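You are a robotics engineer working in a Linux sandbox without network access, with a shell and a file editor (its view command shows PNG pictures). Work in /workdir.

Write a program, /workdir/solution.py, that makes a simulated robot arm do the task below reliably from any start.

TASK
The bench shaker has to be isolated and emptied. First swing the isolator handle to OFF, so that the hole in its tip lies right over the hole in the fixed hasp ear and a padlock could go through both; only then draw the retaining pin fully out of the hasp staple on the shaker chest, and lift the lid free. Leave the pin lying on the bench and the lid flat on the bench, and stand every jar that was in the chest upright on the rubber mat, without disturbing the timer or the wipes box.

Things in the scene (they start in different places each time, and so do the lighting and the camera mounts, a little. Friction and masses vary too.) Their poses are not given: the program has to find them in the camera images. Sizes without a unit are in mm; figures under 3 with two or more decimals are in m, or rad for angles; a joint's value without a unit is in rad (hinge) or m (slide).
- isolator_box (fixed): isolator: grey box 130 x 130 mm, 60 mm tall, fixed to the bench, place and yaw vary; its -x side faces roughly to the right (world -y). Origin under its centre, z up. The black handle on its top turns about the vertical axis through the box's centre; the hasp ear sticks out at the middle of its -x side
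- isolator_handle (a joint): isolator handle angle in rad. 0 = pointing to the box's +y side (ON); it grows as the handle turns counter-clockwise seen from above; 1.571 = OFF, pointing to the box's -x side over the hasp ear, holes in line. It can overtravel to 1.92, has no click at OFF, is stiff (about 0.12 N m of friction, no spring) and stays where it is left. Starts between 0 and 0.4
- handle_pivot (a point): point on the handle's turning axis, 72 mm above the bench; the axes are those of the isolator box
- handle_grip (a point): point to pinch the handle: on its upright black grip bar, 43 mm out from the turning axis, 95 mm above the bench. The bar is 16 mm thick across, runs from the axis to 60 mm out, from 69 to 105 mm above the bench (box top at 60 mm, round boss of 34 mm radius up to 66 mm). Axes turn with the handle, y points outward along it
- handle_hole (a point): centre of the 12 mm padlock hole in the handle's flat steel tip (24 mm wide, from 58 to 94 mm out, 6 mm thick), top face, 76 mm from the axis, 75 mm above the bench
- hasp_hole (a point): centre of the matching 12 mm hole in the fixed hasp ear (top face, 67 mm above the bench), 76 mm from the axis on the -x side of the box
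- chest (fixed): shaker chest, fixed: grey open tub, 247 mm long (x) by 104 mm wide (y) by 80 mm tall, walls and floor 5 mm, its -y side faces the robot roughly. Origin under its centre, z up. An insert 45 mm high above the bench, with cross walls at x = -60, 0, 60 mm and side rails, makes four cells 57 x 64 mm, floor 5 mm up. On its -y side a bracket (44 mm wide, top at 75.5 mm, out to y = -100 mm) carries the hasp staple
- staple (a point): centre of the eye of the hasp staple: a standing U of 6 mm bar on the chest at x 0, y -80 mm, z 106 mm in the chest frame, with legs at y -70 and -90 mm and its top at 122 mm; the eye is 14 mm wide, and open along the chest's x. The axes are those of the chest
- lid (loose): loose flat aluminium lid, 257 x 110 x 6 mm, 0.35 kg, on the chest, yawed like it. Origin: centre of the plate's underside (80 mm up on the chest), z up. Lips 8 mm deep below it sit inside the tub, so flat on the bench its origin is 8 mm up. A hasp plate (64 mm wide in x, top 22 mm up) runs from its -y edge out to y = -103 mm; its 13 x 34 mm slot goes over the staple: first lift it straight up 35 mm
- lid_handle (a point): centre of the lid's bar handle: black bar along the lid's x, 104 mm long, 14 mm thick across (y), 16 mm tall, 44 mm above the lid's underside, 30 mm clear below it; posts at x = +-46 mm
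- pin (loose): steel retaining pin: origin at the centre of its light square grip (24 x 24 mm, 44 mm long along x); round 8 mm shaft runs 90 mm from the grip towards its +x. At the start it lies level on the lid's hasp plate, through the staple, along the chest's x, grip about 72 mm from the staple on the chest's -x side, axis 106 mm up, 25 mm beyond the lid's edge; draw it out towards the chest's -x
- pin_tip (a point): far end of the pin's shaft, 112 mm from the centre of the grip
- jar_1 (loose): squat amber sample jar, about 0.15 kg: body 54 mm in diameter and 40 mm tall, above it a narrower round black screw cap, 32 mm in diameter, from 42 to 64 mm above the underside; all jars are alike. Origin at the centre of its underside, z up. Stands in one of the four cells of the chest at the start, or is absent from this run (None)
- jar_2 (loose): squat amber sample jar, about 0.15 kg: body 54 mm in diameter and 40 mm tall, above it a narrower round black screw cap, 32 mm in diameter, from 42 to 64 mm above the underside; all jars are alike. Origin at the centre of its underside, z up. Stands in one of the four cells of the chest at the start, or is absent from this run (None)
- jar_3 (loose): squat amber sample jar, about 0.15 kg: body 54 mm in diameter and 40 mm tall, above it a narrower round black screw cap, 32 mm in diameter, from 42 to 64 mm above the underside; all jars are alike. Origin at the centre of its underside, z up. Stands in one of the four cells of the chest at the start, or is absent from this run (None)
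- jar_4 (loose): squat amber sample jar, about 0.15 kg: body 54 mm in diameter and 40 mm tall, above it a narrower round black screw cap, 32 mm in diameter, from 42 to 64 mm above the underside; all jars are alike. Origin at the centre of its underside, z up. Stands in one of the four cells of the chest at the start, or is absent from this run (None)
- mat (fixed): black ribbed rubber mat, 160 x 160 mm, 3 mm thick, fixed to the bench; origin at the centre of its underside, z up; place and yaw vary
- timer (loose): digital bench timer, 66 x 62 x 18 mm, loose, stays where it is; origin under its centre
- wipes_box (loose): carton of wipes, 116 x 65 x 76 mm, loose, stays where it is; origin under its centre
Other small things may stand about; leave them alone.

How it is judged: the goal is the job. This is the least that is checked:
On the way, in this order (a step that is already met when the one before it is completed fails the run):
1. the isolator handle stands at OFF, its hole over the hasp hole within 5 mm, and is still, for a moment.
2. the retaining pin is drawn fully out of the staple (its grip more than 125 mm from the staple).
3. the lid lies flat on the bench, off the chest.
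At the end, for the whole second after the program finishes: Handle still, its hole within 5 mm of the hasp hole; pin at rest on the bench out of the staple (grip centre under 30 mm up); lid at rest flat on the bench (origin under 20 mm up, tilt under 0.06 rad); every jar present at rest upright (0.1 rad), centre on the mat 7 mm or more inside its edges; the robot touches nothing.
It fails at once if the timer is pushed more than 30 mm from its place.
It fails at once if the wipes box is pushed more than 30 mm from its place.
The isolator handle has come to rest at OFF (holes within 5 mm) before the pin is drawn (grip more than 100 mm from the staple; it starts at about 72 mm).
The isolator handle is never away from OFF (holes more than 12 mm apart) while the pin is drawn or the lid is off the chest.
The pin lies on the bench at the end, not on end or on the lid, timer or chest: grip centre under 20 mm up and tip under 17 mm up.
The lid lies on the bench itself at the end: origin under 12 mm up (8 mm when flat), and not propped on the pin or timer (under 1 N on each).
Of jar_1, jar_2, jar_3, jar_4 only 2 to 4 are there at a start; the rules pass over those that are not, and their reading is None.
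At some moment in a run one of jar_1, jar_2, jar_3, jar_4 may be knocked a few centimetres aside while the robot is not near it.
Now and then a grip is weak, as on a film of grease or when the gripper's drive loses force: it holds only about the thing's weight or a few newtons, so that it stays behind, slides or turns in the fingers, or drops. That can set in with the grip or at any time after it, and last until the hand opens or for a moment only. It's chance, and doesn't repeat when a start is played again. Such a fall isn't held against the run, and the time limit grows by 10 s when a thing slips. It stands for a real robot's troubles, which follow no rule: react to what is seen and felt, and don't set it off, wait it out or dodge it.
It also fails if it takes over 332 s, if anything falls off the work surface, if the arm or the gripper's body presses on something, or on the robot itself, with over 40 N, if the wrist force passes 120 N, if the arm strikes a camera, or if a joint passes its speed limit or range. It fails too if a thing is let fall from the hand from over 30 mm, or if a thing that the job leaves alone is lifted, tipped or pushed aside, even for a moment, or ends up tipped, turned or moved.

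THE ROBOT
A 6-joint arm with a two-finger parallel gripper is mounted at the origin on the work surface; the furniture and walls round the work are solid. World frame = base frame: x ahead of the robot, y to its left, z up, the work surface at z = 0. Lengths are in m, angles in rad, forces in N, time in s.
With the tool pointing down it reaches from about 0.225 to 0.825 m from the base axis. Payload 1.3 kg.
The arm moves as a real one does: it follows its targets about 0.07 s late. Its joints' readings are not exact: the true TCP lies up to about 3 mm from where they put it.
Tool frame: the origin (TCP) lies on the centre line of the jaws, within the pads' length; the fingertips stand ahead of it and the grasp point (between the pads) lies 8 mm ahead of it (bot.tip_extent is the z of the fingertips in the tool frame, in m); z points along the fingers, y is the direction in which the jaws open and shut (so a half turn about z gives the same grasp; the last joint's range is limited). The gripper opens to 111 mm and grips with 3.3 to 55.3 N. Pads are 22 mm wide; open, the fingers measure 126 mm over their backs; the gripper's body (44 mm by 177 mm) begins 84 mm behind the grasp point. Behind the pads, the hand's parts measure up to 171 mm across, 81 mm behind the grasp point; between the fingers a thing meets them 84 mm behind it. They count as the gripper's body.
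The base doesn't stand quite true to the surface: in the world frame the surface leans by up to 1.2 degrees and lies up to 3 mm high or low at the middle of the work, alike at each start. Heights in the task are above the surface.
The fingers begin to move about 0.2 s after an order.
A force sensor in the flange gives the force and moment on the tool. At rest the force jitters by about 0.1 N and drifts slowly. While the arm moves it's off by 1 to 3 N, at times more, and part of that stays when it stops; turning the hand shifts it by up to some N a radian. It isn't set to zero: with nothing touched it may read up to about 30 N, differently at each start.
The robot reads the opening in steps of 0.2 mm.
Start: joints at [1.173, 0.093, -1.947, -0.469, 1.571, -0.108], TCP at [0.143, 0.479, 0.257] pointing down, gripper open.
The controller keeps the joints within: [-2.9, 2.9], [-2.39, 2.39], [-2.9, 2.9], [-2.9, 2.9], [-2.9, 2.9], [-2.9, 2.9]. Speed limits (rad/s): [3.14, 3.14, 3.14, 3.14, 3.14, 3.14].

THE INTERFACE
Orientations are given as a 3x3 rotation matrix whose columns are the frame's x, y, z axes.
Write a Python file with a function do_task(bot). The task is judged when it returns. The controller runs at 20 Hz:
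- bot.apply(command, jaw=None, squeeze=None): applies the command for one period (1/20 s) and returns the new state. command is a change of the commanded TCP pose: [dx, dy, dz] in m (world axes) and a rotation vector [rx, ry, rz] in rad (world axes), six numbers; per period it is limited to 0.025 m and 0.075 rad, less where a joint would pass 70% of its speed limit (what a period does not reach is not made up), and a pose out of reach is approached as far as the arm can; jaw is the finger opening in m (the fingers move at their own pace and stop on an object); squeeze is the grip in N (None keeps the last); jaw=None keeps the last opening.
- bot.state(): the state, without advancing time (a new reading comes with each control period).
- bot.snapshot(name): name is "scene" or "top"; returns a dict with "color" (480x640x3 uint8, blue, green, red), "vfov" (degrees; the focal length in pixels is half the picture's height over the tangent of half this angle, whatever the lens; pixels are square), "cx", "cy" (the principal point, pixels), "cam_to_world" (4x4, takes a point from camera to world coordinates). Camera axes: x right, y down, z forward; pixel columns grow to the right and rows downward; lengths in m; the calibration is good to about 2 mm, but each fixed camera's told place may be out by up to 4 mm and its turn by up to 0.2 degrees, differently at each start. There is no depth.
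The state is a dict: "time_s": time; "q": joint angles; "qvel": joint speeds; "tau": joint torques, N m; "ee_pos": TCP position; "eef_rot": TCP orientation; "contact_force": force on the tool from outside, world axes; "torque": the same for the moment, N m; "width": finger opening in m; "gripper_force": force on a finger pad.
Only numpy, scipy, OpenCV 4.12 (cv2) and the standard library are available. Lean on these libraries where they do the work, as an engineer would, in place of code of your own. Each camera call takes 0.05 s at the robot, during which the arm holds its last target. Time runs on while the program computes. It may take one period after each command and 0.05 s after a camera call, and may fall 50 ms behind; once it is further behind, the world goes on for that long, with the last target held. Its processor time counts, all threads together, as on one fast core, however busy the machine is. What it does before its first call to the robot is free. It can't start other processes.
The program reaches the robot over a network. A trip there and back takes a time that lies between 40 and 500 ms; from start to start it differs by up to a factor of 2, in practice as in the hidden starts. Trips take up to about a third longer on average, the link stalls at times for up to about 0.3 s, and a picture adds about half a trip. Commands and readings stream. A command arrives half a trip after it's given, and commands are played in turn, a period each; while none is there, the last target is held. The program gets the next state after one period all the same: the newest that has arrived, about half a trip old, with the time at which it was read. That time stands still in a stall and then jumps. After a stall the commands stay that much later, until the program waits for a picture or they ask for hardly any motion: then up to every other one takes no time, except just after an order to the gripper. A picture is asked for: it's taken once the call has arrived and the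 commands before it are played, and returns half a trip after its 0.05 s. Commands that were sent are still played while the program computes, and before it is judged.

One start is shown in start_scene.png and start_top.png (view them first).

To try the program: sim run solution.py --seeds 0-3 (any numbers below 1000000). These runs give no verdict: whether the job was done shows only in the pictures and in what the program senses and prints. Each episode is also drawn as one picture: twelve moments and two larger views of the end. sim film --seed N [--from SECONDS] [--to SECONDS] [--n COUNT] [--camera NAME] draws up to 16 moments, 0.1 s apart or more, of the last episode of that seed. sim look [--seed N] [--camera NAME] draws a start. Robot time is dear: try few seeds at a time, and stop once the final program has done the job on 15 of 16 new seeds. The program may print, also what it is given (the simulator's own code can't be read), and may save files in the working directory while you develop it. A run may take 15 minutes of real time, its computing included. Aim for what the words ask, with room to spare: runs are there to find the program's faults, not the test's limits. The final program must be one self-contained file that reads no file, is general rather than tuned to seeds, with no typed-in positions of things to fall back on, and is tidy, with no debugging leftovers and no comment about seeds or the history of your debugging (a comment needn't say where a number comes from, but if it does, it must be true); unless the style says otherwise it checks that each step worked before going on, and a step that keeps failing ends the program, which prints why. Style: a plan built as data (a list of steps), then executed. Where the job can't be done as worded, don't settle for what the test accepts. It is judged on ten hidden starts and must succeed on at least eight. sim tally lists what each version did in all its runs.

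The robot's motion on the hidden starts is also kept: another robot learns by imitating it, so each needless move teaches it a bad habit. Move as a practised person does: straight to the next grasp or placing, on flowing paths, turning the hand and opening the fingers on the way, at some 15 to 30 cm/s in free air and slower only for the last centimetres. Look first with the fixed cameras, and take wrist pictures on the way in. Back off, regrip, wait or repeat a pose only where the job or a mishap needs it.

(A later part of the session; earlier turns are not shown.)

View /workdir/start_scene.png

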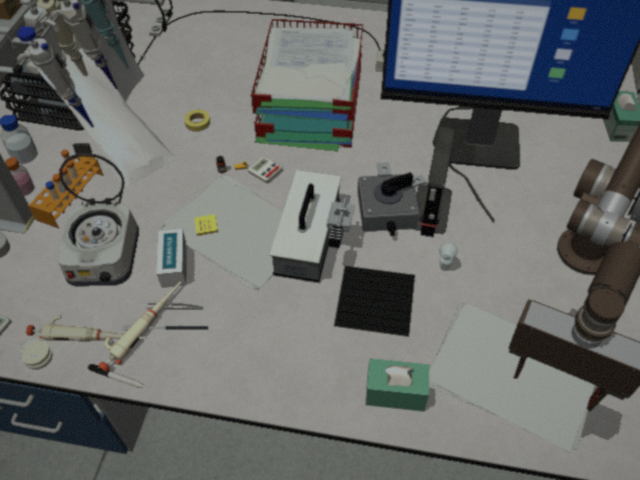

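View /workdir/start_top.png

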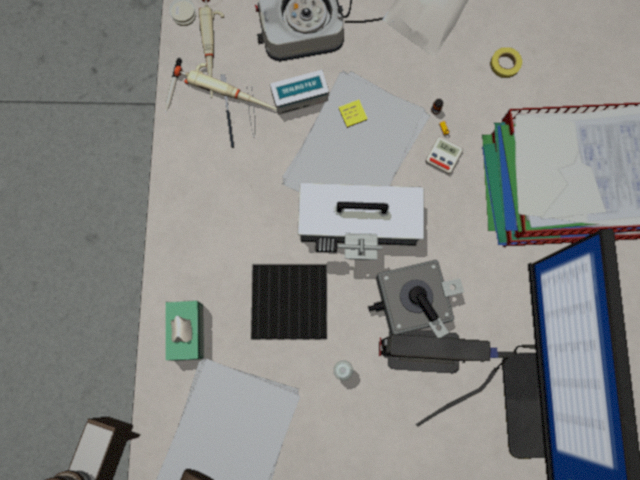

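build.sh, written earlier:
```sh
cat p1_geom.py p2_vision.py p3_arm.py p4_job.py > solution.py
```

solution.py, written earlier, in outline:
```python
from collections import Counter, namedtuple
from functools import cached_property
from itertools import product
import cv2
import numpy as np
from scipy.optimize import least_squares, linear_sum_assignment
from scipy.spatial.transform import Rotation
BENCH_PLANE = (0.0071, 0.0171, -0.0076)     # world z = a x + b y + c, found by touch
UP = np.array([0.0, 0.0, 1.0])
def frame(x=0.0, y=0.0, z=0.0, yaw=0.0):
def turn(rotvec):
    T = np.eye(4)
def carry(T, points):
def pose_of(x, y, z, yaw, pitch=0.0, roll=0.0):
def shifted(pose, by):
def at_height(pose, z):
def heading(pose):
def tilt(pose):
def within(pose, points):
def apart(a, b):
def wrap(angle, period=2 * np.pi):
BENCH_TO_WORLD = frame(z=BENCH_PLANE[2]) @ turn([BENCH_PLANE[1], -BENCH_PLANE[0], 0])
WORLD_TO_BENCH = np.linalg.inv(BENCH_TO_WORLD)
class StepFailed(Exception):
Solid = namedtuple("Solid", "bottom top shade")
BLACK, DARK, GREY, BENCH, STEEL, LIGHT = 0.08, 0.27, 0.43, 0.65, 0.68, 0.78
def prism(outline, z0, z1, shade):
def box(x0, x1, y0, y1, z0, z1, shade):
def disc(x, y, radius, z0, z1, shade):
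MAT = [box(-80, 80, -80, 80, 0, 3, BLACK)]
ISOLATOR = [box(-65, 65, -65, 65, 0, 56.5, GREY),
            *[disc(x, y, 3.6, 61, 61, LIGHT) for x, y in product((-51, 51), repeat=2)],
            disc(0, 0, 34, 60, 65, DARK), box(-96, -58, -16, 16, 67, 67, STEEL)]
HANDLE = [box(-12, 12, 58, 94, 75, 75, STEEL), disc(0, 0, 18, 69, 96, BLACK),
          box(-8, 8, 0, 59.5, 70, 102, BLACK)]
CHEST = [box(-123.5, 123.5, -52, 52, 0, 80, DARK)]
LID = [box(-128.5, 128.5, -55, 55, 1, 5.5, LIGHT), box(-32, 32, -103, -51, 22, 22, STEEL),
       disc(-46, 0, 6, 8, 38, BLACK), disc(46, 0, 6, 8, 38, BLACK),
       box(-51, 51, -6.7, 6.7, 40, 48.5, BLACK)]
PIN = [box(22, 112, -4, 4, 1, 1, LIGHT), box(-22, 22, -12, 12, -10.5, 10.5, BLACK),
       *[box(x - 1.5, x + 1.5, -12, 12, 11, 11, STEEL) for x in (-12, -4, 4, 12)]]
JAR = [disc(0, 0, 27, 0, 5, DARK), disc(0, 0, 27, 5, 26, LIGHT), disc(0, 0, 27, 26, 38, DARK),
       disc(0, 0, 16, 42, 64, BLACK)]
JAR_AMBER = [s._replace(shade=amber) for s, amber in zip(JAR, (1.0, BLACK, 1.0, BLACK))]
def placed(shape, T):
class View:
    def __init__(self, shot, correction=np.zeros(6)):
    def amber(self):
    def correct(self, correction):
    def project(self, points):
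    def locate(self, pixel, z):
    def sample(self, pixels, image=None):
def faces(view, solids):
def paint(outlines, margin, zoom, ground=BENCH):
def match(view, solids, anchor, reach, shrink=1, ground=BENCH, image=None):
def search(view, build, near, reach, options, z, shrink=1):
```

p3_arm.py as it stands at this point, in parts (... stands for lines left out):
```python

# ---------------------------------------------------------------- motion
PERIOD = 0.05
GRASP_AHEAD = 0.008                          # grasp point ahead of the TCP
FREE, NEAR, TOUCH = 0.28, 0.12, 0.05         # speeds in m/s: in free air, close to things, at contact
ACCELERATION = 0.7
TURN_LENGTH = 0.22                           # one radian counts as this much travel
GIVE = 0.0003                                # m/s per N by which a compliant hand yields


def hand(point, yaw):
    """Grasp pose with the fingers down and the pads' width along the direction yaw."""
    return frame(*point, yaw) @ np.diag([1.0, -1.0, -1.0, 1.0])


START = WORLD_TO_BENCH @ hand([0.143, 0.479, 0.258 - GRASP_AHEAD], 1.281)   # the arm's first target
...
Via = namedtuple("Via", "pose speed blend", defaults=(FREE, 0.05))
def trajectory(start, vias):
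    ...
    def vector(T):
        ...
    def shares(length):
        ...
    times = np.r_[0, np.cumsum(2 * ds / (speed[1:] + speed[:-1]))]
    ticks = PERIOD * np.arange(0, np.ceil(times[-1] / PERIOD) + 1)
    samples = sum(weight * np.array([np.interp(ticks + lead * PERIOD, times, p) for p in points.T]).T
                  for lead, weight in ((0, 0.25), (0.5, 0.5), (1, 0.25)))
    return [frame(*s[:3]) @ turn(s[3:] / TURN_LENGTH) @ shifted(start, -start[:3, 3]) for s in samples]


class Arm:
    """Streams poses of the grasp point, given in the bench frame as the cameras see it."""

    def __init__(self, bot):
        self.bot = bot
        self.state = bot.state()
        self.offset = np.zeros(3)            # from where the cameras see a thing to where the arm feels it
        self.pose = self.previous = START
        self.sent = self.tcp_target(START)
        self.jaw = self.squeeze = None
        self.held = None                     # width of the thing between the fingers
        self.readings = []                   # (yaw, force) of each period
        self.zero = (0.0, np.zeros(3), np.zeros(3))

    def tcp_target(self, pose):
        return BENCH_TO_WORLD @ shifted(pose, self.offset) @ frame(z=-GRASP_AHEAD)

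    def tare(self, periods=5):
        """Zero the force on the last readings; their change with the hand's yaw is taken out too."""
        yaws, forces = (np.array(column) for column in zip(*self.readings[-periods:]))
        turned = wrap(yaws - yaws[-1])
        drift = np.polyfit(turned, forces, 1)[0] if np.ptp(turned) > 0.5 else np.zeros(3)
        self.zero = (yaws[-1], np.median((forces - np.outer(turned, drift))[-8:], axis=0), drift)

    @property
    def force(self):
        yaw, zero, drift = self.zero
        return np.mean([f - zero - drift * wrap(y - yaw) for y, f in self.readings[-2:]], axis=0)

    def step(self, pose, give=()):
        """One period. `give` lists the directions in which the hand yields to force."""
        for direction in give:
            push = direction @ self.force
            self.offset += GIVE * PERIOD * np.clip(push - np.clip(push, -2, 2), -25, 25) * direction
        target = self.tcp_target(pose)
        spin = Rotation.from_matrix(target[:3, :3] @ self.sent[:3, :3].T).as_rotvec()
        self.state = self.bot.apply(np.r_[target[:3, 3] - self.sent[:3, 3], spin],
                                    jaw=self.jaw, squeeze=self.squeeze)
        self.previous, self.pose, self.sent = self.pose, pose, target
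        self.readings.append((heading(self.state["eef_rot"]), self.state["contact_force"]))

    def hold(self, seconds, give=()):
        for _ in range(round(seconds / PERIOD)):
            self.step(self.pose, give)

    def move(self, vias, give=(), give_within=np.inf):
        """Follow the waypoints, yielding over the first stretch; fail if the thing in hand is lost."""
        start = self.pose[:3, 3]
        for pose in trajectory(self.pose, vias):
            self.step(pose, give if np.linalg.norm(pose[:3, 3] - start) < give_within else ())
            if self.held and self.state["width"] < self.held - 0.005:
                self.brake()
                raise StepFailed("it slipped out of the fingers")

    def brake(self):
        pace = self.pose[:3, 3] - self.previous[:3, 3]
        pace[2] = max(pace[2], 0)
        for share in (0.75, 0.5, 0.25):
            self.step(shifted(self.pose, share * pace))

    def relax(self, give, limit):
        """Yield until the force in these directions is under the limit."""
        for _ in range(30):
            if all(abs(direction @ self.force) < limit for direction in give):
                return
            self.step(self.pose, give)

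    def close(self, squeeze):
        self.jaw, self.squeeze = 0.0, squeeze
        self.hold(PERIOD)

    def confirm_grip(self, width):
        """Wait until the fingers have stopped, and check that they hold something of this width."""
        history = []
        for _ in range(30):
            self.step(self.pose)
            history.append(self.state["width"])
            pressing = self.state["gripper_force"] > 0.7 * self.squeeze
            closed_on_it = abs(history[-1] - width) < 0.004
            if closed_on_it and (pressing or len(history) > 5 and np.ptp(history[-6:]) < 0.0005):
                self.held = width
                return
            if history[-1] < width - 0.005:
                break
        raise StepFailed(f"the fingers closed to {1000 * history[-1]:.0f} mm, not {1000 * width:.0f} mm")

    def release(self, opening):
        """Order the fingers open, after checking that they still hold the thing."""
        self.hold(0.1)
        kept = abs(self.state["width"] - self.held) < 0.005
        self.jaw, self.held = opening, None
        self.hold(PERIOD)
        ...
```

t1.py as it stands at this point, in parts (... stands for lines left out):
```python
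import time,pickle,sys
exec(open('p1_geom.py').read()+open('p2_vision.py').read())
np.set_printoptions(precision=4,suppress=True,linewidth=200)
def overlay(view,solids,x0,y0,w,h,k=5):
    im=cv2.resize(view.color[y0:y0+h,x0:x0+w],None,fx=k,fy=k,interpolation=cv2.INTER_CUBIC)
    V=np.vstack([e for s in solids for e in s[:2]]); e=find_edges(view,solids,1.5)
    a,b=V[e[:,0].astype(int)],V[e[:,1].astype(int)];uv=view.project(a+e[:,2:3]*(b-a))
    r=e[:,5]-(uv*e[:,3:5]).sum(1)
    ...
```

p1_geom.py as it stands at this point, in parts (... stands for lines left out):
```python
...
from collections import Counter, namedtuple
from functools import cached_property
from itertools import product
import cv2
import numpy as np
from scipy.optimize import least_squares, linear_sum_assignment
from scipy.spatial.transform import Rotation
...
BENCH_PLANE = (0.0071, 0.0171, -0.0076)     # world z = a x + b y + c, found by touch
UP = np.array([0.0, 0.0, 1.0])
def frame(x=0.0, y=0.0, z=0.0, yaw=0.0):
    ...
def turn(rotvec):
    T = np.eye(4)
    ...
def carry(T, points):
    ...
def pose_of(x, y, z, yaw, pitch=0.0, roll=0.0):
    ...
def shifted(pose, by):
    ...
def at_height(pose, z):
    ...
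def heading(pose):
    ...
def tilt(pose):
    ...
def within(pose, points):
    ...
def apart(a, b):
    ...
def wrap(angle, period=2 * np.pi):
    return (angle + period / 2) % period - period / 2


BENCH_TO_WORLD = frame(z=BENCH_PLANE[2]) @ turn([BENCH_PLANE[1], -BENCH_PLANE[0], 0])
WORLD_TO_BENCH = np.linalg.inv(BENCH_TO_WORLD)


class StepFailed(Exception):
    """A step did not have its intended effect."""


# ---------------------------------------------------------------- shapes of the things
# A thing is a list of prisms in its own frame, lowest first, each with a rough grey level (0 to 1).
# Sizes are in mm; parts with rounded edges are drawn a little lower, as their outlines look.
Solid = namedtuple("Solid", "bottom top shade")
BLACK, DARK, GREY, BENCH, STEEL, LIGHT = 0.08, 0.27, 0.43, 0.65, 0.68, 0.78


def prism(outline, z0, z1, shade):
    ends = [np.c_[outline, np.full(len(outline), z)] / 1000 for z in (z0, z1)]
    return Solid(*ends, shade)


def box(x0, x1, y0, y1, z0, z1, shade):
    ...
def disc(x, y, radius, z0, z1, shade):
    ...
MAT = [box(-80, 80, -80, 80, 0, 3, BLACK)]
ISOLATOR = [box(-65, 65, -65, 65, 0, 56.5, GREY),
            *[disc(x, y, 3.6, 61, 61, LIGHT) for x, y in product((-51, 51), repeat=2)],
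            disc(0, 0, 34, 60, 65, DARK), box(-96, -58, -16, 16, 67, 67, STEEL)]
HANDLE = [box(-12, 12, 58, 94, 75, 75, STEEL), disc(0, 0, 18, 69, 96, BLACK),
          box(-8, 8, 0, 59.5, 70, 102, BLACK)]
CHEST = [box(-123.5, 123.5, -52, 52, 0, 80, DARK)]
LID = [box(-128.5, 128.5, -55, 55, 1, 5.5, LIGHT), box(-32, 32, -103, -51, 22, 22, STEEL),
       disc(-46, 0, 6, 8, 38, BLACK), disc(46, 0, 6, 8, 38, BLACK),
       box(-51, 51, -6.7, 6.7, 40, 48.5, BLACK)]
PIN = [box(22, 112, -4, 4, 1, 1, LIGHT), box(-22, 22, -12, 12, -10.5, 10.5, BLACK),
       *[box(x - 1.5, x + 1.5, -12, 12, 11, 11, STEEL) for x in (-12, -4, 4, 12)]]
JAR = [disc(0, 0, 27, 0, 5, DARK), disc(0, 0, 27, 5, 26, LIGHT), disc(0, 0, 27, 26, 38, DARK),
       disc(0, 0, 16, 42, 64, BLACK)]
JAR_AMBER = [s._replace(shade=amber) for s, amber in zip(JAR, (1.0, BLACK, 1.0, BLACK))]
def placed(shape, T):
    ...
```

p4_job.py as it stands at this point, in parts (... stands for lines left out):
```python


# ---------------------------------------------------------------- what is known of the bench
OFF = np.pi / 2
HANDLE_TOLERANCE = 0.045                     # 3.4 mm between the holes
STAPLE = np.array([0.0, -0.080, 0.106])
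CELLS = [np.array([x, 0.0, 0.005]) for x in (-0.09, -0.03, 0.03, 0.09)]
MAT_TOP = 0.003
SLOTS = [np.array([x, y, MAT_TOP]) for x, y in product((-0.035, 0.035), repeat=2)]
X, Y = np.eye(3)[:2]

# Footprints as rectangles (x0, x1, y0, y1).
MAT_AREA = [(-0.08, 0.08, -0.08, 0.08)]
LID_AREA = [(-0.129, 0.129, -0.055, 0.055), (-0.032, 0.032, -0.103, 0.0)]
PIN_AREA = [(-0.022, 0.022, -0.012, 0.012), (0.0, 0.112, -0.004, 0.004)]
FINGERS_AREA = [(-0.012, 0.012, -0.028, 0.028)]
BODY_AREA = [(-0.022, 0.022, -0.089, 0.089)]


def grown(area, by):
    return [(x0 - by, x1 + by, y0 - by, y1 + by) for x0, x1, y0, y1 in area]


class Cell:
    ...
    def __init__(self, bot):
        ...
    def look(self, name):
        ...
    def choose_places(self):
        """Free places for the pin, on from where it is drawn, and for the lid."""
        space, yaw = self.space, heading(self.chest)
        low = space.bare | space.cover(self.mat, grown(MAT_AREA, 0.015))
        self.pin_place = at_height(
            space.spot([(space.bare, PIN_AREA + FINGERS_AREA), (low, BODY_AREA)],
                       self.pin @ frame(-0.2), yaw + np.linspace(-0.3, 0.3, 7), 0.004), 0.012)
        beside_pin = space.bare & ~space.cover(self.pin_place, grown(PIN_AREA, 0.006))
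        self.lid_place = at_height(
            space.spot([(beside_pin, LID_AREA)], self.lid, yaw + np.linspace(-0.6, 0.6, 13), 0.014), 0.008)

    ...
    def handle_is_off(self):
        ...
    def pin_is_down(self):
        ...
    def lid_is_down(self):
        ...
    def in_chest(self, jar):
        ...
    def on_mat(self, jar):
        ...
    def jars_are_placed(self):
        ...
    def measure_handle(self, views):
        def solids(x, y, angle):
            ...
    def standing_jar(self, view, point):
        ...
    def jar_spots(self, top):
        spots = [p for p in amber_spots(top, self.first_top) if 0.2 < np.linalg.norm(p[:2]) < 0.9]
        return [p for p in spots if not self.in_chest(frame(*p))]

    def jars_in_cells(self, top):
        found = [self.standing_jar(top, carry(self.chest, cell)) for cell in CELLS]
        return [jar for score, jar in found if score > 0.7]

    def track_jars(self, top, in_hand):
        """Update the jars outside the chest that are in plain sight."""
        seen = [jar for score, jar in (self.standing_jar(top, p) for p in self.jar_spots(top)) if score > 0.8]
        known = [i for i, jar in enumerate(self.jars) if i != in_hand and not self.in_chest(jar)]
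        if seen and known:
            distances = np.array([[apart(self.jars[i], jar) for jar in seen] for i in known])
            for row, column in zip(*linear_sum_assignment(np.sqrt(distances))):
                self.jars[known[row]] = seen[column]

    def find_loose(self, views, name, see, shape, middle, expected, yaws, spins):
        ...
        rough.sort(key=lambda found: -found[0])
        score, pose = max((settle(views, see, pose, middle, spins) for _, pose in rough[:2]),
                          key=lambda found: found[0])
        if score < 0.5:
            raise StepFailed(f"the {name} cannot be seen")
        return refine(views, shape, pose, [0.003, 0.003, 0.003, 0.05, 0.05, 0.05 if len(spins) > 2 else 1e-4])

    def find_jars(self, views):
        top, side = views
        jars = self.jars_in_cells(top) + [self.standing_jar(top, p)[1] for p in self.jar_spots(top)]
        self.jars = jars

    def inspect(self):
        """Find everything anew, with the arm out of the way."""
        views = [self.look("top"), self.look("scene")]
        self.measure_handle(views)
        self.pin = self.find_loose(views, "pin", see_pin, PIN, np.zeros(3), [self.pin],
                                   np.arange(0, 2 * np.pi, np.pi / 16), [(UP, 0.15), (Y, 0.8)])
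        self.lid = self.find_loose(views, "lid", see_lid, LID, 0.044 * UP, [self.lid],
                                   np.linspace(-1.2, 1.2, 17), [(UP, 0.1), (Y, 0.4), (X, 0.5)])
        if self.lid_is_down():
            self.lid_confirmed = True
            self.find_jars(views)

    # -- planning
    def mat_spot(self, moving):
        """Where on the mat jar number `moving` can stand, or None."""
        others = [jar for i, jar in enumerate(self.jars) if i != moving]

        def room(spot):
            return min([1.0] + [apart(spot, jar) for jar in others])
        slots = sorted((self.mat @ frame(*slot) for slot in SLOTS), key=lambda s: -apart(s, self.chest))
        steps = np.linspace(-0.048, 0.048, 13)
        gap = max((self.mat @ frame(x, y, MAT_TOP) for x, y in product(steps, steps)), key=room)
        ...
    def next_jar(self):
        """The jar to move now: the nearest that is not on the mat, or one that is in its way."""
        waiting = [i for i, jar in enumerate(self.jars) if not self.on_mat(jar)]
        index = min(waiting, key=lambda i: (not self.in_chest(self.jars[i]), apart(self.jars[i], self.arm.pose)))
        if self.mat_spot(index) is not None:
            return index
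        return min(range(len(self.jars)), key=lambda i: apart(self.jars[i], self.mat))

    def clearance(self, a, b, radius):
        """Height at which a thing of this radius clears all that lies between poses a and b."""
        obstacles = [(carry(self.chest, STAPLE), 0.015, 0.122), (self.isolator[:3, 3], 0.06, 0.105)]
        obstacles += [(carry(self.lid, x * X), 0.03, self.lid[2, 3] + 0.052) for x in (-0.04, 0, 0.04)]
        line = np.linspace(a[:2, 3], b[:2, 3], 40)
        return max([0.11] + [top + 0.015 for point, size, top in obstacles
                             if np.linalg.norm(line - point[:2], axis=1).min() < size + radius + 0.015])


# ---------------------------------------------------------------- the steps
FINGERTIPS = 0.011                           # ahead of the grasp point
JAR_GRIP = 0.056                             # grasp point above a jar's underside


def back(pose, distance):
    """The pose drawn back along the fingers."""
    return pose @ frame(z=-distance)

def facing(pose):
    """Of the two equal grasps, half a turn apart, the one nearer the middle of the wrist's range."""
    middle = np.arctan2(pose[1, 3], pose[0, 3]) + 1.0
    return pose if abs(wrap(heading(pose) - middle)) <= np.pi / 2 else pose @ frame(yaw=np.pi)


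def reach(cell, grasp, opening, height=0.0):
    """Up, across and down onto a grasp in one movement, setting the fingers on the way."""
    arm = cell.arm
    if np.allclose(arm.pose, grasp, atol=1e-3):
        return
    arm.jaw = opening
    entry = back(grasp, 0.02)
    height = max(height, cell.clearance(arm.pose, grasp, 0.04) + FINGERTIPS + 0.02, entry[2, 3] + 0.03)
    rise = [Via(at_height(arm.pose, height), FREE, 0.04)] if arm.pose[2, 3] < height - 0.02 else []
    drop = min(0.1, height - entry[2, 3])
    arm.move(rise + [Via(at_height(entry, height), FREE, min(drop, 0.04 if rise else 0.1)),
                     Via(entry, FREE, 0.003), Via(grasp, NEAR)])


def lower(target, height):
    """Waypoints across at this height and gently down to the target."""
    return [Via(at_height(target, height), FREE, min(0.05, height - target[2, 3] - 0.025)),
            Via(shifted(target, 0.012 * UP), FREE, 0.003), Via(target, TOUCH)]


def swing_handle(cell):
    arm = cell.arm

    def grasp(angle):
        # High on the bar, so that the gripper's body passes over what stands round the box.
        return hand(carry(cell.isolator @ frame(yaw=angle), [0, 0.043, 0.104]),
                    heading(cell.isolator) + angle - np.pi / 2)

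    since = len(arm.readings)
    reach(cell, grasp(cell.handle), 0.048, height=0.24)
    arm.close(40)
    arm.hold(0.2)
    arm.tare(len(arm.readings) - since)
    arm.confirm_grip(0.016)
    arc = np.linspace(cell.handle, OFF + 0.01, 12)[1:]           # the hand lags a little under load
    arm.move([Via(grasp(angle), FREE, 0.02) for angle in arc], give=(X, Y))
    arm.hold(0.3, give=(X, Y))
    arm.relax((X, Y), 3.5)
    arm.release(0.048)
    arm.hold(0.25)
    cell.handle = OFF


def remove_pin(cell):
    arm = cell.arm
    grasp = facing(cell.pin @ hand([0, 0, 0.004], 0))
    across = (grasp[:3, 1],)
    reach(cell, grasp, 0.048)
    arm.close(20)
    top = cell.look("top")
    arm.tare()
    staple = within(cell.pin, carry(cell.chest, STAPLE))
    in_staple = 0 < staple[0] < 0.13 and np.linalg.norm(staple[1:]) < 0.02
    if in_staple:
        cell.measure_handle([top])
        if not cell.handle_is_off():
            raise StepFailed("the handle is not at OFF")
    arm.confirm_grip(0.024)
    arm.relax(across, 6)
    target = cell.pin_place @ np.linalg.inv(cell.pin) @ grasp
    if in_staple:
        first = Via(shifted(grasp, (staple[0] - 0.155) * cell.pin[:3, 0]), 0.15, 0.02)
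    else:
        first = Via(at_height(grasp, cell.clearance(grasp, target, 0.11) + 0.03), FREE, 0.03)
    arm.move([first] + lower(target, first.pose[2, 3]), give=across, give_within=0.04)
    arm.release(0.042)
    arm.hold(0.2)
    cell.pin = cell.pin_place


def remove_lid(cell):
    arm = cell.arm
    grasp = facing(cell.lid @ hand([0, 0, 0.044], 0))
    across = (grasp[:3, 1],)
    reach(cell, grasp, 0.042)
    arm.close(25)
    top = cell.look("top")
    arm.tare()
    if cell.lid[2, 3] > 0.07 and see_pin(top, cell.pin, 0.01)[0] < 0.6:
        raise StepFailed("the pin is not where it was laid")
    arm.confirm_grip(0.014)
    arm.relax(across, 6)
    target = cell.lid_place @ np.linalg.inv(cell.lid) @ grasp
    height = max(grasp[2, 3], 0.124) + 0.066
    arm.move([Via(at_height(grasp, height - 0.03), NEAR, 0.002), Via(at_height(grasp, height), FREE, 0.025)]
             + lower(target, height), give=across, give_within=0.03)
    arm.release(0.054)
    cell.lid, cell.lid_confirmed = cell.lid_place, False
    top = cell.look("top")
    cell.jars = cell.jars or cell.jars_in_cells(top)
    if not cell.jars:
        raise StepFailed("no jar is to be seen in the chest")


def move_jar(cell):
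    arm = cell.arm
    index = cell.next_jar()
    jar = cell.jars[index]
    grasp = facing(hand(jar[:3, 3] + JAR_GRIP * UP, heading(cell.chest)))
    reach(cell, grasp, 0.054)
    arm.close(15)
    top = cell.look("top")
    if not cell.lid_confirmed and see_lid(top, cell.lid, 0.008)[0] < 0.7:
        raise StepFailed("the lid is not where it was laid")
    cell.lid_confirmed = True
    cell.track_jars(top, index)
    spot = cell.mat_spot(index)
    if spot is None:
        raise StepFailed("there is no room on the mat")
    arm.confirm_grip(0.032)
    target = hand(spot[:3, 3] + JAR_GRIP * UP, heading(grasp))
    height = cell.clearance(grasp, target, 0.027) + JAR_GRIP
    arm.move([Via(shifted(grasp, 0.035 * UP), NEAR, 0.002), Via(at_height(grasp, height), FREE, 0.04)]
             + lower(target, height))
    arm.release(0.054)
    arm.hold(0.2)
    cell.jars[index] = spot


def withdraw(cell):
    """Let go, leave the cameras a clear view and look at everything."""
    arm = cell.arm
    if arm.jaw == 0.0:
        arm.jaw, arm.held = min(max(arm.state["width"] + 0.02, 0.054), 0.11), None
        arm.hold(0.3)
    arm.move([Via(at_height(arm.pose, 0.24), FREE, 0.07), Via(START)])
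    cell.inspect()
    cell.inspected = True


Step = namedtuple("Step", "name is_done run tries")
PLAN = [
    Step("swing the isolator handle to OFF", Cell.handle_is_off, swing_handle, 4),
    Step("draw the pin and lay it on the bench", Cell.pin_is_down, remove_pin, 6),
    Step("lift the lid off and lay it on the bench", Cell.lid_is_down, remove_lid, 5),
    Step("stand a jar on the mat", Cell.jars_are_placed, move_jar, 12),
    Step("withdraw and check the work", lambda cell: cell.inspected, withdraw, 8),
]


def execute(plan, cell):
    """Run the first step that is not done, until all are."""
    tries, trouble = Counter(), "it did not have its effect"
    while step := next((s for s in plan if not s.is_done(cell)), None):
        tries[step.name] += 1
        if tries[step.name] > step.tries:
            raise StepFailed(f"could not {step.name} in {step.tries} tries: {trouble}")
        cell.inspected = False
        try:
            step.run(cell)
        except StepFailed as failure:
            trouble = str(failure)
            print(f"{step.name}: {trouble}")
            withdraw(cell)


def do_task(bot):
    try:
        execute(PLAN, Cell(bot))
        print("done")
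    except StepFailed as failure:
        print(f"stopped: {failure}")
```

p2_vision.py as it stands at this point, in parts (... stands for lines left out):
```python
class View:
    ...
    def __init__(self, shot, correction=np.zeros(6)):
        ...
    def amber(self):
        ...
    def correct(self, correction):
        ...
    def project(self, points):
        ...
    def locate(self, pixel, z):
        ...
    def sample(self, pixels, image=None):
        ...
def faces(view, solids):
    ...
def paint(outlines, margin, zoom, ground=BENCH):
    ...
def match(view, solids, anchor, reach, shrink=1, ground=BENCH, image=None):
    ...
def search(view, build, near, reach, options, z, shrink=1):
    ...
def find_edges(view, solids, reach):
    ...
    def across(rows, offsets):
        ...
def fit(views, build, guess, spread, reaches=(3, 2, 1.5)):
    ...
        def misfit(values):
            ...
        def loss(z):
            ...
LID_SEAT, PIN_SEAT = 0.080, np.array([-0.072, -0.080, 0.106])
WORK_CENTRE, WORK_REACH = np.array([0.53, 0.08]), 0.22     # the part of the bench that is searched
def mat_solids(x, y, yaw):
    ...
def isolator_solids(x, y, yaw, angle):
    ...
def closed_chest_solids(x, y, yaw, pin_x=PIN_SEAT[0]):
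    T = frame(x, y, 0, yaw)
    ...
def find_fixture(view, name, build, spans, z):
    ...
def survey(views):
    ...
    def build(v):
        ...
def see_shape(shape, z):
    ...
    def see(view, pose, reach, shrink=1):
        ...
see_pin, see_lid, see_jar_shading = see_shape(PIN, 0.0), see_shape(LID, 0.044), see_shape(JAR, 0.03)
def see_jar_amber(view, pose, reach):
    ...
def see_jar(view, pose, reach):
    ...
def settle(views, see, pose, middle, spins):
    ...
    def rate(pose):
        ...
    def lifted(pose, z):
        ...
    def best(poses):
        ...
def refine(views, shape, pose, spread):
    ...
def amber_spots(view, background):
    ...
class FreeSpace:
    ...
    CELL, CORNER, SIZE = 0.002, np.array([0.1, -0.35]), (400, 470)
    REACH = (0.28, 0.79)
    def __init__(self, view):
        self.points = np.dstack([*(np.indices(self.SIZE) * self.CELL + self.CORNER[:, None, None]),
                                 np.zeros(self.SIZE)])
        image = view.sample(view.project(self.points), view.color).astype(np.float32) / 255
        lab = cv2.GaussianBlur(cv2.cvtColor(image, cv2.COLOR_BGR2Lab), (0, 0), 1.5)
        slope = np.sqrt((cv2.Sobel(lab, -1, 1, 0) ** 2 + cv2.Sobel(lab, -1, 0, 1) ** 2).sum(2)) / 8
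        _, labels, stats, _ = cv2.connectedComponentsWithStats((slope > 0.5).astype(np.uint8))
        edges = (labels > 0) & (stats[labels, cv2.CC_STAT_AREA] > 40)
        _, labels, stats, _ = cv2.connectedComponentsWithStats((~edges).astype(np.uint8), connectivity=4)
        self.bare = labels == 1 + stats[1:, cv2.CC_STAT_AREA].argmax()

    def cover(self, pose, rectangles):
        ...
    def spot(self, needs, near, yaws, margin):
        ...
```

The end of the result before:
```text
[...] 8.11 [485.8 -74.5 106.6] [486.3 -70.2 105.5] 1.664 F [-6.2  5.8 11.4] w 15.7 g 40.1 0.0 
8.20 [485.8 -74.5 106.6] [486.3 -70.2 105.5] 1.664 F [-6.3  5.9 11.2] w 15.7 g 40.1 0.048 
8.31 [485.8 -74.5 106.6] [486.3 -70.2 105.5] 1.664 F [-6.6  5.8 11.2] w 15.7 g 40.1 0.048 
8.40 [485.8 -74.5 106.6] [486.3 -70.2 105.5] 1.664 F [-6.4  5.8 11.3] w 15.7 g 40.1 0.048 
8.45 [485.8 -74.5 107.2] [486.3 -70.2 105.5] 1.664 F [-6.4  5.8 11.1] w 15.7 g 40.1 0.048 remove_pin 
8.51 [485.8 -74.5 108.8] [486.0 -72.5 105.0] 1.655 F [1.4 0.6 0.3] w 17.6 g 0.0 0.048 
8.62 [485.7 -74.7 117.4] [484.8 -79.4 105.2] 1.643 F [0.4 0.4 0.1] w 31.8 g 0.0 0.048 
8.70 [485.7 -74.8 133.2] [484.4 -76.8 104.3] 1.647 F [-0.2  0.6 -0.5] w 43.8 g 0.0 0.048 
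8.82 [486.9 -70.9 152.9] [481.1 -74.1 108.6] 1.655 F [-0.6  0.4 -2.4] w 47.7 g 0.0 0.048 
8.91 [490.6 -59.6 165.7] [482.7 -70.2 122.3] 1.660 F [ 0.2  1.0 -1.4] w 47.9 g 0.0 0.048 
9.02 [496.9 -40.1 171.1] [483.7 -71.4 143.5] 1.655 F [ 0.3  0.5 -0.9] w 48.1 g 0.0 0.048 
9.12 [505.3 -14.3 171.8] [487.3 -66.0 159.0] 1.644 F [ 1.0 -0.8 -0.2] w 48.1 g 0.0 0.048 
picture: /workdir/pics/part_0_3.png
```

```bash
cd /workdir; sim film --seed 3 --from 31.4 --to 33.6 --n 12 --camera top
```

```text
picture: /workdir/pics/part_1_3.png
```

View /workdir/pics/part_1_3.png

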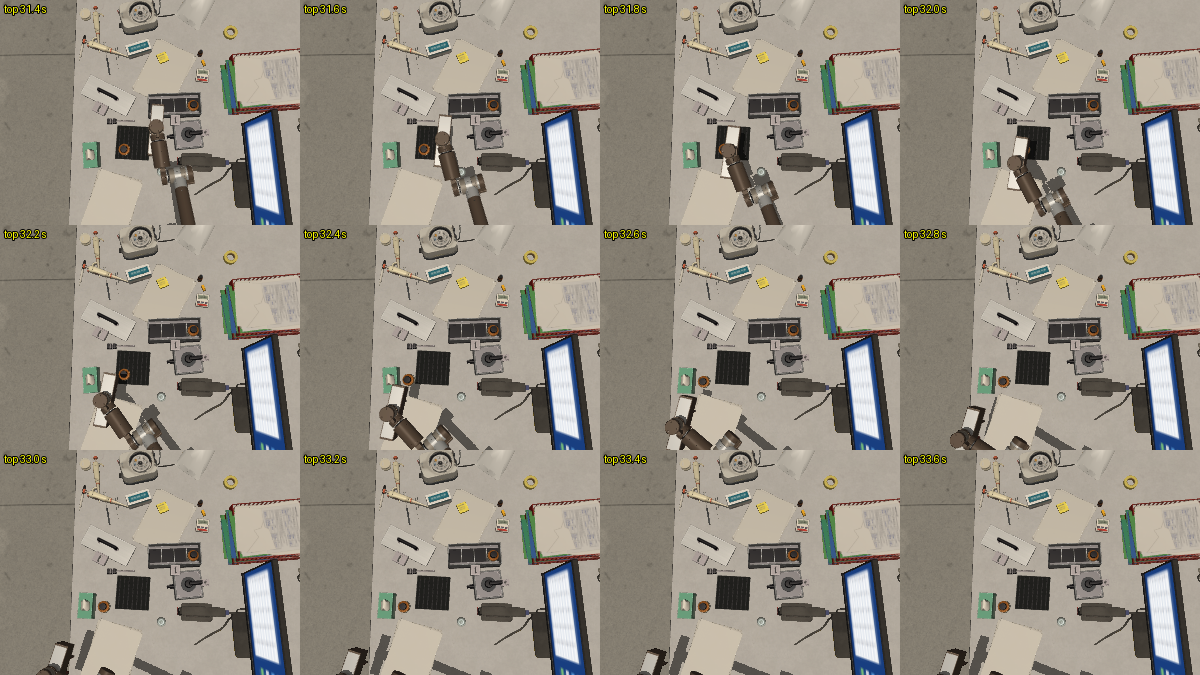

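```bash
cd /workdir; python3 - <<'E'
t=open('p3_arm.py').read()
t=t.replace("GIVE = 0.0003                                # m/s per N by which a compliant hand yields\n","FORCE_LIMIT = 45.0                           # N; more than this means the hand has run into something\n")
a=t.index('class Arm')
t=t[:a]+'''class Arm:
    """Streams poses of the grasp point, given in the bench frame as the cameras see it."""

    def __init__(self, bot):
        self.bot = bot
        self.state = bot.state()
        self.rest_force = self.state["contact_force"]
        self.offset = np.zeros(3)            # from where the cameras see a thing to where the arm feels it
        self.pose = self.previous = START
        self.sent = self.tcp_target(START)
        self.jaw = self.squeeze = None
        self.held = None                     # width of the thing between the fingers

    def tcp_target(self, pose):
        return BENCH_TO_WORLD @ shifted(pose, self.offset) @ frame(z=-GRASP_AHEAD)

    @property
    def felt(self):
        """The grasp pose that the joints last reported."""
        tcp = frame(*self.state["ee_pos"])
        tcp[:3, :3] = self.state["eef_rot"]
        return WORLD_TO_BENCH @ tcp @ frame(z=GRASP_AHEAD)

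    def step(self, pose):
        target = self.tcp_target(pose)
        spin = Rotation.from_matrix(target[:3, :3] @ self.sent[:3, :3].T).as_rotvec()
        self.state = self.bot.apply(np.r_[target[:3, 3] - self.sent[:3, 3], spin],
                                    jaw=self.jaw, squeeze=self.squeeze)
        self.previous, self.pose, self.sent = self.pose, pose, target

    def hold(self, seconds, each=None):
        for _ in range(round(seconds / PERIOD)):
            self.step(self.pose)
            if each:
                each()

    def move(self, vias, each=None, guarded=True):
        """Follow the waypoints, calling each() every period; stop at a lost grip or a collision."""
        for pose in trajectory(self.pose, vias):
            self.step(pose)
            if each:
                each()
            if self.held and self.state["width"] < self.held - 0.005:
                slip = Slipped(shifted(self.felt, -self.offset))
                self.brake()
                raise slip
            if guarded and np.linalg.norm(self.state["contact_force"] - self.rest_force) > FORCE_LIMIT:
                self.move([Via(shifted(self.felt, -self.offset))], guarded=False)
                raise StepFailed("the hand ran into something")

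    def brake(self):
        pace = self.pose[:3, 3] - self.previous[:3, 3]
        pace[2] = max(pace[2], 0)
        for share in (0.75, 0.5, 0.25):
            self.step(shifted(self.pose, share * pace))

    def close(self, squeeze):
        self.jaw, self.squeeze = 0.0, squeeze
        self.hold(PERIOD)

    def confirm_grip(self, width):
        """Wait until the fingers have stopped, and check that they hold something of this width."""
        history = []
        for _ in range(30):
            self.step(self.pose)
            history.append(self.state["width"])
            pressing = self.state["gripper_force"] > 0.7 * self.squeeze
            still = len(history) > 5 and np.ptp(history[-6:]) < 0.0005
            if abs(history[-1] - width) < 0.004 and (pressing or still):
                self.held = width
                return
            if history[-1] < width - 0.005:
                break
        raise StepFailed(f"the fingers closed to {1000 * history[-1]:.0f} mm, not {1000 * width:.0f} mm")

    def open(self, opening):
        self.jaw, self.held = opening, None
        self.hold(PERIOD)

    def release(self, opening):
        """Order the fingers open, after checking that they still hold the thing."""
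        self.hold(0.1)
        if abs(self.state["width"] - self.held) > 0.005:
            raise StepFailed("it was not in the fingers at the end of the move")
        self.open(opening)
'''
open('p3_arm.py','w').write(t)

t=open('p1_geom.py').read()
t=t.replace('''intended effect."""
''','''intended effect."""


class Slipped(StepFailed):
    """The thing left the fingers while they were at `pose`."""

    def __init__(self, pose):
        super().__init__("it slipped out of the fingers")
        self.pose = pose
''')
open('p1_geom.py','w').write(t)

t=open('p4_job.py').read()
a=t.index("    def find_jars");b=t.index("    def inspect")
t=t[:a]+'''    def find_jars(self, views):
        """All the jars, whether they stand, lean or lie."""
        top, side = views
        jars = self.jars_in_cells(top)
        for point in self.jar_spots(top):
            if any(np.linalg.norm(carry(jar, JAR_MIDDLE)[:2] - point[:2]) < 0.04 for jar in jars):
                continue
            score, jar = self.standing_jar(top, point)
            if score < 0.85 or see_jar_amber(side, jar, 0.004)[0] < 0.6:
                rough = [see_jar(top, pose_of(*point, yaw, lean) @ frame(*-JAR_MIDDLE), 0.025)
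                         for lean in (0.5, 1.0, np.pi / 2) for yaw in np.arange(0, 2 * np.pi, np.pi / 6)]
                rough.sort(key=lambda found: -found[0])
                score, jar = max((settle(views, see_jar, pose, JAR_MIDDLE, [(X, 0.3), (Y, 0.3)])
                                  for pose in [jar] + [pose for _, pose in rough[:2]]),
                                 key=lambda found: found[0])
            if score > 0.55:
                jars.append(jar)
        if len(jars) < max(len(self.jars), 1):
            raise StepFailed("a jar cannot be seen")
        self.jars = jars

'''+t[b:]
t=t.replace('''        spots = [p for p in amber_spots(top, self.first_top) if 0.2 < np.linalg.norm(p[:2]) < 0.9]
        return [p for p in spots if not self.in_chest(frame(*p))]
''','''        return [p for p in amber_spots(top, self.first_top) if 0.2 < np.linalg.norm(p[:2]) < 0.9]
''')
t=t.replace('''        seen = [jar for score, jar in (self.standing_jar(top, p) for p in self.jar_spots(top)) if score > 0.8]
''','''        found = [self.standing_jar(top, point) for point in self.jar_spots(top)]
        seen = [jar for score, jar in found
                if score > 0.8 and not self.in_chest(jar) and apart(jar, self.jars[in_hand]) > 0.03]
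''')
t=t.replace("MAT_TOP = 0.003\n","MAT_TOP = 0.003\nJAR_MIDDLE = 0.024 * UP\n")
a=t.index("def reach(");b=t.index("Step = named")
t=t[:a]+'''def reach(cell, grasp, opening, height=0.0):
    """Up, across and down onto a grasp in one movement, setting the fingers on the way."""
    arm = cell.arm
    arm.jaw = opening
    entry = back(grasp, 0.02)
    vias = [Via(entry, FREE, 0.003), Via(grasp, NEAR)]
    if apart(arm.pose, entry) > 0.01:
        height = max(height, cell.clearance(arm.pose, grasp, 0.04) + FINGERTIPS + 0.01, entry[2, 3] + 0.03)
        rising = arm.pose[2, 3] < height - 0.02
        vias.insert(0, Via(at_height(entry, height), FREE, min(height - entry[2, 3], 0.04 if rising else 0.1)))
        if rising:
            vias.insert(0, Via(at_height(arm.pose, height), FREE, 0.04))
    arm.move(vias)


def lower(target, height):
    """Waypoints across at this height and gently down to the target."""
    return [Via(at_height(target, height), FREE, min(0.05, height - target[2, 3] - 0.025)),
            Via(shifted(target, 0.012 * UP), FREE, 0.003), Via(target, TOUCH)]


def take_to(cell, vias, opening, seated):
    """Carry the thing in hand along the waypoints and let go. Returns whether it got there.

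    A `seated` thing that slips at the very start of the lift is still in its place, so the
    fingers only open for a new grip.
    """
    arm, start = cell.arm, cell.arm.pose
    try:
        arm.move(vias)
    except Slipped as slip:
        if not seated or np.linalg.norm(slip.pose[:3, 3] - start[:3, 3]) > 0.04:
            raise
        print("it stayed behind; gripping it again")
        arm.open(opening)
        arm.hold(0.25)
        return False
    arm.release(opening)
    return True


def swing_handle(cell):
    arm = cell.arm
    sideways = []                            # (direction across the bar, the hand's deviation along it)

    def grasp(angle):
        # High on the bar, so that the gripper's body passes over what stands round the box.
        return hand(carry(cell.isolator @ frame(yaw=angle), [0, 0.043, 0.104]),
                    heading(cell.isolator) + angle - np.pi / 2)

    def follow():
        """The bar pulls the hand onto its true circle: move the targets there too."""
        felt = arm.felt
        planned = grasp(wrap(heading(felt) - heading(cell.isolator) + np.pi / 2))
        deviation = np.clip(felt[:2, 3] - planned[:2, 3], -0.01, 0.01)
        arm.offset[:2] += 0.2 * (0.9 * deviation - arm.offset[:2])
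        sideways.append(np.r_[planned[:2, 1], planned[:2, 1] @ deviation])

    before = arm.offset[:2].copy()
    reach(cell, grasp(cell.handle), 0.048, height=0.24)
    arm.close(40)
    arm.confirm_grip(0.016)
    arc = np.linspace(cell.handle, OFF + 0.005, 12)[1:]          # the hand lags a little under load
    arm.move([Via(grasp(angle), 0.24, 0.02) for angle in arc], each=follow)
    arm.hold(0.2, each=follow)
    arm.release(0.048)
    arm.hold(0.25)
    cell.handle = OFF
    # The deviations across the bar tell how far the cameras and the arm disagree.
    rows = np.vstack([sideways, np.c_[np.eye(2), before]])
    learned = np.linalg.lstsq(rows[:, :2], rows[:, 2], rcond=None)[0]
    arm.pose = shifted(arm.pose, np.r_[arm.offset[:2] - learned, 0])
    arm.offset[:2] = learned


def remove_pin(cell):
    arm = cell.arm
    grasp = facing(cell.pin @ hand([0, 0, 0.004], 0))
    reach(cell, grasp, 0.048)
    arm.close(20)
    target = cell.pin_place @ np.linalg.inv(cell.pin) @ grasp
    staple = within(cell.pin, carry(cell.chest, STAPLE))
    if 0 < staple[0] < 0.13 and np.linalg.norm(staple[1:]) < 0.02:
        cell.measure_handle([cell.look("top")])
        if not cell.handle_is_off():
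            raise StepFailed("the handle is not at OFF")
        first = Via(shifted(grasp, (staple[0] - 0.155) * cell.pin[:3, 0]), 0.15, 0.02)
    else:
        first = Via(at_height(grasp, max(cell.clearance(grasp, target, 0.11), grasp[2, 3]) + 0.03), FREE, 0.03)
    arm.confirm_grip(0.024)
    take_to(cell, [first] + lower(target, max(first.pose[2, 3], 0.1)), 0.042, seated=False)
    arm.hold(0.2)
    cell.pin = cell.pin_place


def remove_lid(cell):
    arm = cell.arm
    seated = apart(cell.lid, cell.chest) < 0.005 and tilt(cell.lid) < 0.03
    grasp = facing(cell.lid @ hand([0, 0, 0.044], 0))
    reach(cell, grasp, 0.042)
    arm.close(25)
    if seated and see_pin(cell.look("top"), cell.pin, 0.008)[0] < 0.55:
        raise StepFailed("the pin is not where it was laid")
    arm.confirm_grip(0.014)
    target = cell.lid_place @ np.linalg.inv(cell.lid) @ grasp
    height = max(grasp[2, 3], 0.124) + 0.066
    lift = [Via(shifted(grasp, 0.036 * UP), NEAR, 0.002), Via(at_height(grasp, height), FREE, 0.025)]
    if not take_to(cell, lift + lower(target, height), 0.054, seated):
        return
    cell.lid, cell.lid_confirmed = cell.lid_place, False
    top = cell.look("top")
    cell.jars = cell.jars or cell.jars_in_cells(top)
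    if not cell.jars:
        raise StepFailed("no jar is to be seen in the chest")


def move_jar(cell):
    arm = cell.arm
    index = cell.next_jar()
    jar = cell.jars[index]
    if tilt(jar) > 0.7:
        raise StepFailed("lying")
    grasp = cell.cap_grasp(index)
    reach(cell, grasp, 0.054)
    arm.close(15)
    top = cell.look("top")
    if not cell.lid_confirmed and see_lid(top, cell.lid, 0.008)[0] < 0.6:
        raise StepFailed("the lid is not where it was laid")
    cell.lid_confirmed = True
    cell.track_jars(top, index)
    spot = cell.mat_spot(index)
    if spot is None:
        raise StepFailed("there is no room on the mat")
    arm.confirm_grip(0.032)
    target = hand(spot[:3, 3] + JAR_GRIP * UP, heading(grasp))
    height = max(cell.clearance(grasp, target, 0.027) + JAR_GRIP, grasp[2, 3] + 0.05)
    out = back(grasp, 0.035)
    lift = [Via(out, NEAR, 0.002), Via(at_height(out, height), FREE, 0.04)]
    if take_to(cell, lift + lower(target, height), 0.054, seated=cell.in_chest(jar) and tilt(jar) == 0):
        arm.hold(0.2)
        cell.jars[index] = spot


def lift_clear(cell):
    """Raise the hand off the last jar and see that every jar stands where it should."""
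    cell.arm.move([Via(at_height(cell.arm.pose, 0.17))])
    side = cell.look("scene")
    if min(see_jar_amber(side, jar, 0.008)[0] for jar in cell.jars) < 0.7:
        raise StepFailed("a jar is not where it was put")
    cell.inspected = True


def withdraw(cell):
    """Let go, leave the cameras a clear view and look at everything."""
    arm = cell.arm
    if arm.jaw == 0.0:
        width = arm.state["width"]
        arm.open(min(max(width + 0.02, 0.048), 0.11))
        arm.hold(0.25 if width > 0.01 else 0)
    arm.move([Via(at_height(arm.pose, 0.24), FREE, 0.06), Via(START)], guarded=False)
    cell.inspect()
    cell.inspected = True


'''+t[b:]
t=t.replace('''Step("withdraw and check the work", lambda cell: cell.inspected, withdraw, 8)''','''Step("lift the hand clear and check the jars", lambda cell: cell.inspected, lift_clear, 4)''')
t=t.replace('''    def clearance(self''','''    def cap_grasp(self, index):
        """Grasp of a jar's cap, turned so that the fingers have room."""
        jar = self.jars[index]
        lean = turn(np.cross(UP, jar[:3, 2]) / np.sinc(tilt(jar) / np.pi))
        yaws = [heading(self.chest)]
        if not self.in_chest(jar):
            taken = ~self.low_ground(index) | self.space.cover(self.lid, [(-0.055, 0.055, -0.01, 0.01)])

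            def crowding(yaw):
                pose = frame(*carry(jar, JAR_GRIP * UP), yaw)
                fingers, body = (taken[self.space.cover(pose, area)].mean() for area in (OPEN_FINGERS, BODY_AREA))
                return 3 * fingers + 0.3 * body + 0.1 * abs(yaw - yaws[0])
            yaws = sorted(yaws[0] + np.linspace(-1.5, 1.5, 13), key=crowding)
        return facing(frame(*jar[:3, 3]) @ lean @ hand(JAR_GRIP * UP, yaws[0]))

    def low_ground(self, moving):
        """Mask of the bench where nothing stands up, leaving out jar number `moving`."""
        low = self.space.flat | self.space.cover(self.mat, grown(MAT_AREA, 0.012))
        for i, jar in enumerate(self.jars):
            if i != moving:
                low &= ~self.space.cover(frame(*carry(jar, JAR_MIDDLE)), [(-0.027, 0.027, -0.027, 0.027)])
        return low

    def clearance(self''')
t=t.replace("BODY_AREA = [","OPEN_FINGERS = [(-0.014, 0.014, -0.042, 0.042)]\nBODY_AREA = [")
t=t.replace("low = space.bare | space.cover(self.mat, grown(MAT_AREA, 0.015))","low = space.bare | space.cover(self.mat, grown(MAT_AREA, 0.015))")
a=t.index("FINGERTIPS =");b=t.index("def back")
consts=t[a:b].strip();t=t[:a]+t[b:];t=t.replace("X, Y = np.eye","%s\nX, Y = np.eye"%consts)
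t=t.replace("if score > 0.7]","if score > 0.8]")
open('p4_job.py','w').write(t)

t=open('p2_vision.py').read()
a=t.index("        _, labels, stats, _ = cv2.connectedComponentsWithStats((slope");b=t.index("    def cover")
t=t[:a]+'''        self.bare = self.largest_patch(slope > 0.5)
        self.flat = self.largest_patch(slope > 2.0)          # takes in sheets of paper too

    @staticmethod
    def largest_patch(edges):
        _, labels, stats, _ = cv2.connectedComponentsWithStats(edges.astype(np.uint8))
        smooth = (labels == 0) | (stats[labels, cv2.CC_STAT_AREA] < 40)
        _, labels, stats, _ = cv2.connectedComponentsWithStats(smooth.astype(np.uint8), connectivity=4)
        return labels == 1 + stats[1:, cv2.CC_STAT_AREA].argmax()

'''+t[b:]
open('p2_vision.py','w').write(t)
E
sh build.sh
cat > t6.py <<'E'
import pickle,time,sys
from solution import *
np.set_printoptions(precision=3,suppress=True,linewidth=200)
class B:
    def __init__(s,pics): s.p=list(pics)
    def snapshot(s,n): return s.p.pop(0)[2]
    def state(s): return {'contact_force':np.zeros(3)}
def load(seed):
    log,pics=pickle.load(open(f'data/run{seed}.pkl','rb'));return Cell(B(pics)),log,pics
if __name__=='__main__':
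  for s in sys.argv[1:]:
    c,log,pics=load(s);print('seed',s)
    for i,(n,j,p) in enumerate(pics[2:],2):
        w=View(p,c.corrections[n])
        print(i,n,'pin %.2f lid %.2f'%(see_pin(w,c.pin_place,.008)[0],see_lid(w,c.lid_place,.008)[0]),'cells',np.array([c.standing_jar(w,carry(c.chest,x))[0] for x in CELLS]).round(2),'slots',np.array([see_jar_amber(w,c.mat@frame(*x),.008)[0] for x in SLOTS]).round(2),'spots',np.array([c.standing_jar(w,p)[0] for p in c.jar_spots(w)]).round(2) if n=='top' else '')
E
OMP_NUM_THREADS=1 python3 t6.py 1 2 3 4
```

```text
seed 1
2 top pin 0.12 lid 0.07 cells [0. 0. 0. 0.] slots [0. 0. 0. 0.] spots []
3 top pin 0.79 lid 0.06 cells [0.   0.06 0.09 0.07] slots [0. 0. 0. 0.] spots []
4 top pin 0.41 lid 0.39 cells [0.   0.88 0.87 0.04] slots [0.   0.08 0.   0.01] spots [0.73 0.88]
5 top pin 0.79 lid 0.88 cells [0.05 0.48 0.67 0.05] slots [0. 0. 0. 0.] spots [0.28 0.66]
6 top pin 0.79 lid 0.88 cells [0.   0.   0.54 0.06] slots [0.   0.92 0.   0.  ] spots [0.33 0.91]
7 top pin 0.79 lid 0.88 cells [0. 0. 0. 0.] slots [0.93 0.92 0.   0.  ] spots [0.92 0.94]
8 scene pin 0.85 lid 0.85 cells [0. 0. 0. 0.] slots [0.9 0.9 0.  0. ] spots 
seed 2
2 top pin 0.04 lid 0.02 cells [0. 0. 0. 0.] slots [0. 0. 0. 0.] spots []
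3 top pin 0.81 lid 0.13 cells [0.   0.07 0.07 0.  ] slots [0. 0. 0. 0.] spots []
4 top pin 0.40 lid 0.25 cells [0.89 0.88 0.88 0.  ] slots [0.06 0.   0.07 0.06] spots [0.85 0.25 0.15]
5 top pin 0.81 lid 0.85 cells [0.06 0.86 0.86 0.  ] slots [0. 0. 0. 0.] spots [0.38]
6 top pin 0.81 lid 0.85 cells [0.   0.02 0.75 0.  ] slots [0.   0.93 0.   0.  ] spots [0.75 0.95]
7 top pin 0.81 lid 0.85 cells [0.   0.   0.48 0.09] slots [0.   0.93 0.   0.94] spots [0.19 0.93 0.95]
8 top pin 0.81 lid 0.85 cells [0. 0. 0. 0.] slots [0.93 0.93 0.   0.93] spots [0.93 0.93 0.94]
9 scene pin 0.87 lid 0.92 cells [0. 0. 0. 0.] slots [0.91 0.92 0.   0.94] spots 
seed 3
2 top pin 0.09 lid 0.01 cells [0. 0. 0. 0.] slots [0. 0. 0. 0.] spots []
3 top pin 0.83 lid 0.00 cells [0.   0.   0.06 0.  ] slots [0. 0. 0. 0.] spots []
4 top pin 0.11 lid 0.28 cells [0.   0.   0.9  0.91] slots [0.07 0.   0.05 0.  ] spots [0.87 0.88]
5 top pin 0.83 lid 0.93 cells [0.   0.   0.54 0.62] slots [0. 0. 0. 0.] spots [0.39 0.61]
6 top pin 0.83 lid 0.93 cells [0.   0.   0.   0.61] slots [0.   0.94 0.   0.  ] spots [0.49 0.95]
7 top pin 0.83 lid 0.93 cells [0.  0.  0.  0.9] slots [0. 0. 0. 0.] spots [0.9  0.84]
8 scene pin 0.86 lid 0.85 cells [0.   0.   0.   0.88] slots [0. 0. 0. 0.] spots 
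9 top pin 0.83 lid 0.93 cells [0.   0.   0.   0.62] slots [0. 0. 0. 0.] spots [0.58 0.84]
10 top pin 0.83 lid 0.93 cells [0. 0. 0. 0.] slots [0.   0.94 0.   0.  ] spots [0.94 0.48]
11 top pin 0.83 lid 0.93 cells [0. 0. 0. 0.] slots [0.   0.94 0.   0.93] spots [0.94 0.94]
12 scene pin 0.86 lid 0.85 cells [0. 0. 0. 0.] slots [ 0.    0.94 -0.    0.95] spots 
seed 4
2 top pin 0.00 lid 0.16 cells [0.19 0.21 0.   0.  ] slots [0. 0. 0. 0.] spots []
3 top pin 0.83 lid 0.16 cells [0.   0.01 0.26 0.  ] slots [0. 0. 0. 0.] spots []
4 top pin 0.18 lid 0.35 cells [0.88 0.87 0.86 0.85] slots [0.08 0.12 0.   0.08] spots [0.39 0.76 0.84]
5 top pin 0.83 lid 0.92 cells [0.14 0.71 0.86 0.85] slots [0. 0. 0. 0.] spots [0.76 0.7 ]
6 top pin 0.83 lid 0.92 cells [0.19 0.2  0.68 0.85] slots [0.   0.91 0.   0.  ] spots [0.84 0.93]
7 top pin 0.83 lid 0.92 cells [0.   0.   0.5  0.57] slots [0.   0.91 0.   0.91] spots [0.28 0.54 0.91 0.93]
8 top pin 0.83 lid 0.92 cells [0.   0.   0.   0.57] slots [0.93 0.91 0.   0.91] spots [0.42 0.91 0.92 0.93]
9 top pin 0.83 lid 0.92 cells [0. 0. 0. 0.] slots [0.92 0.91 0.93 0.91] spots [0.91 0.91 0.92 0.93]
10 scene pin 0.86 lid 0.87 cells [0. 0. 0. 0.] slots [0.92 0.92 0.91 0.89] spots
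```

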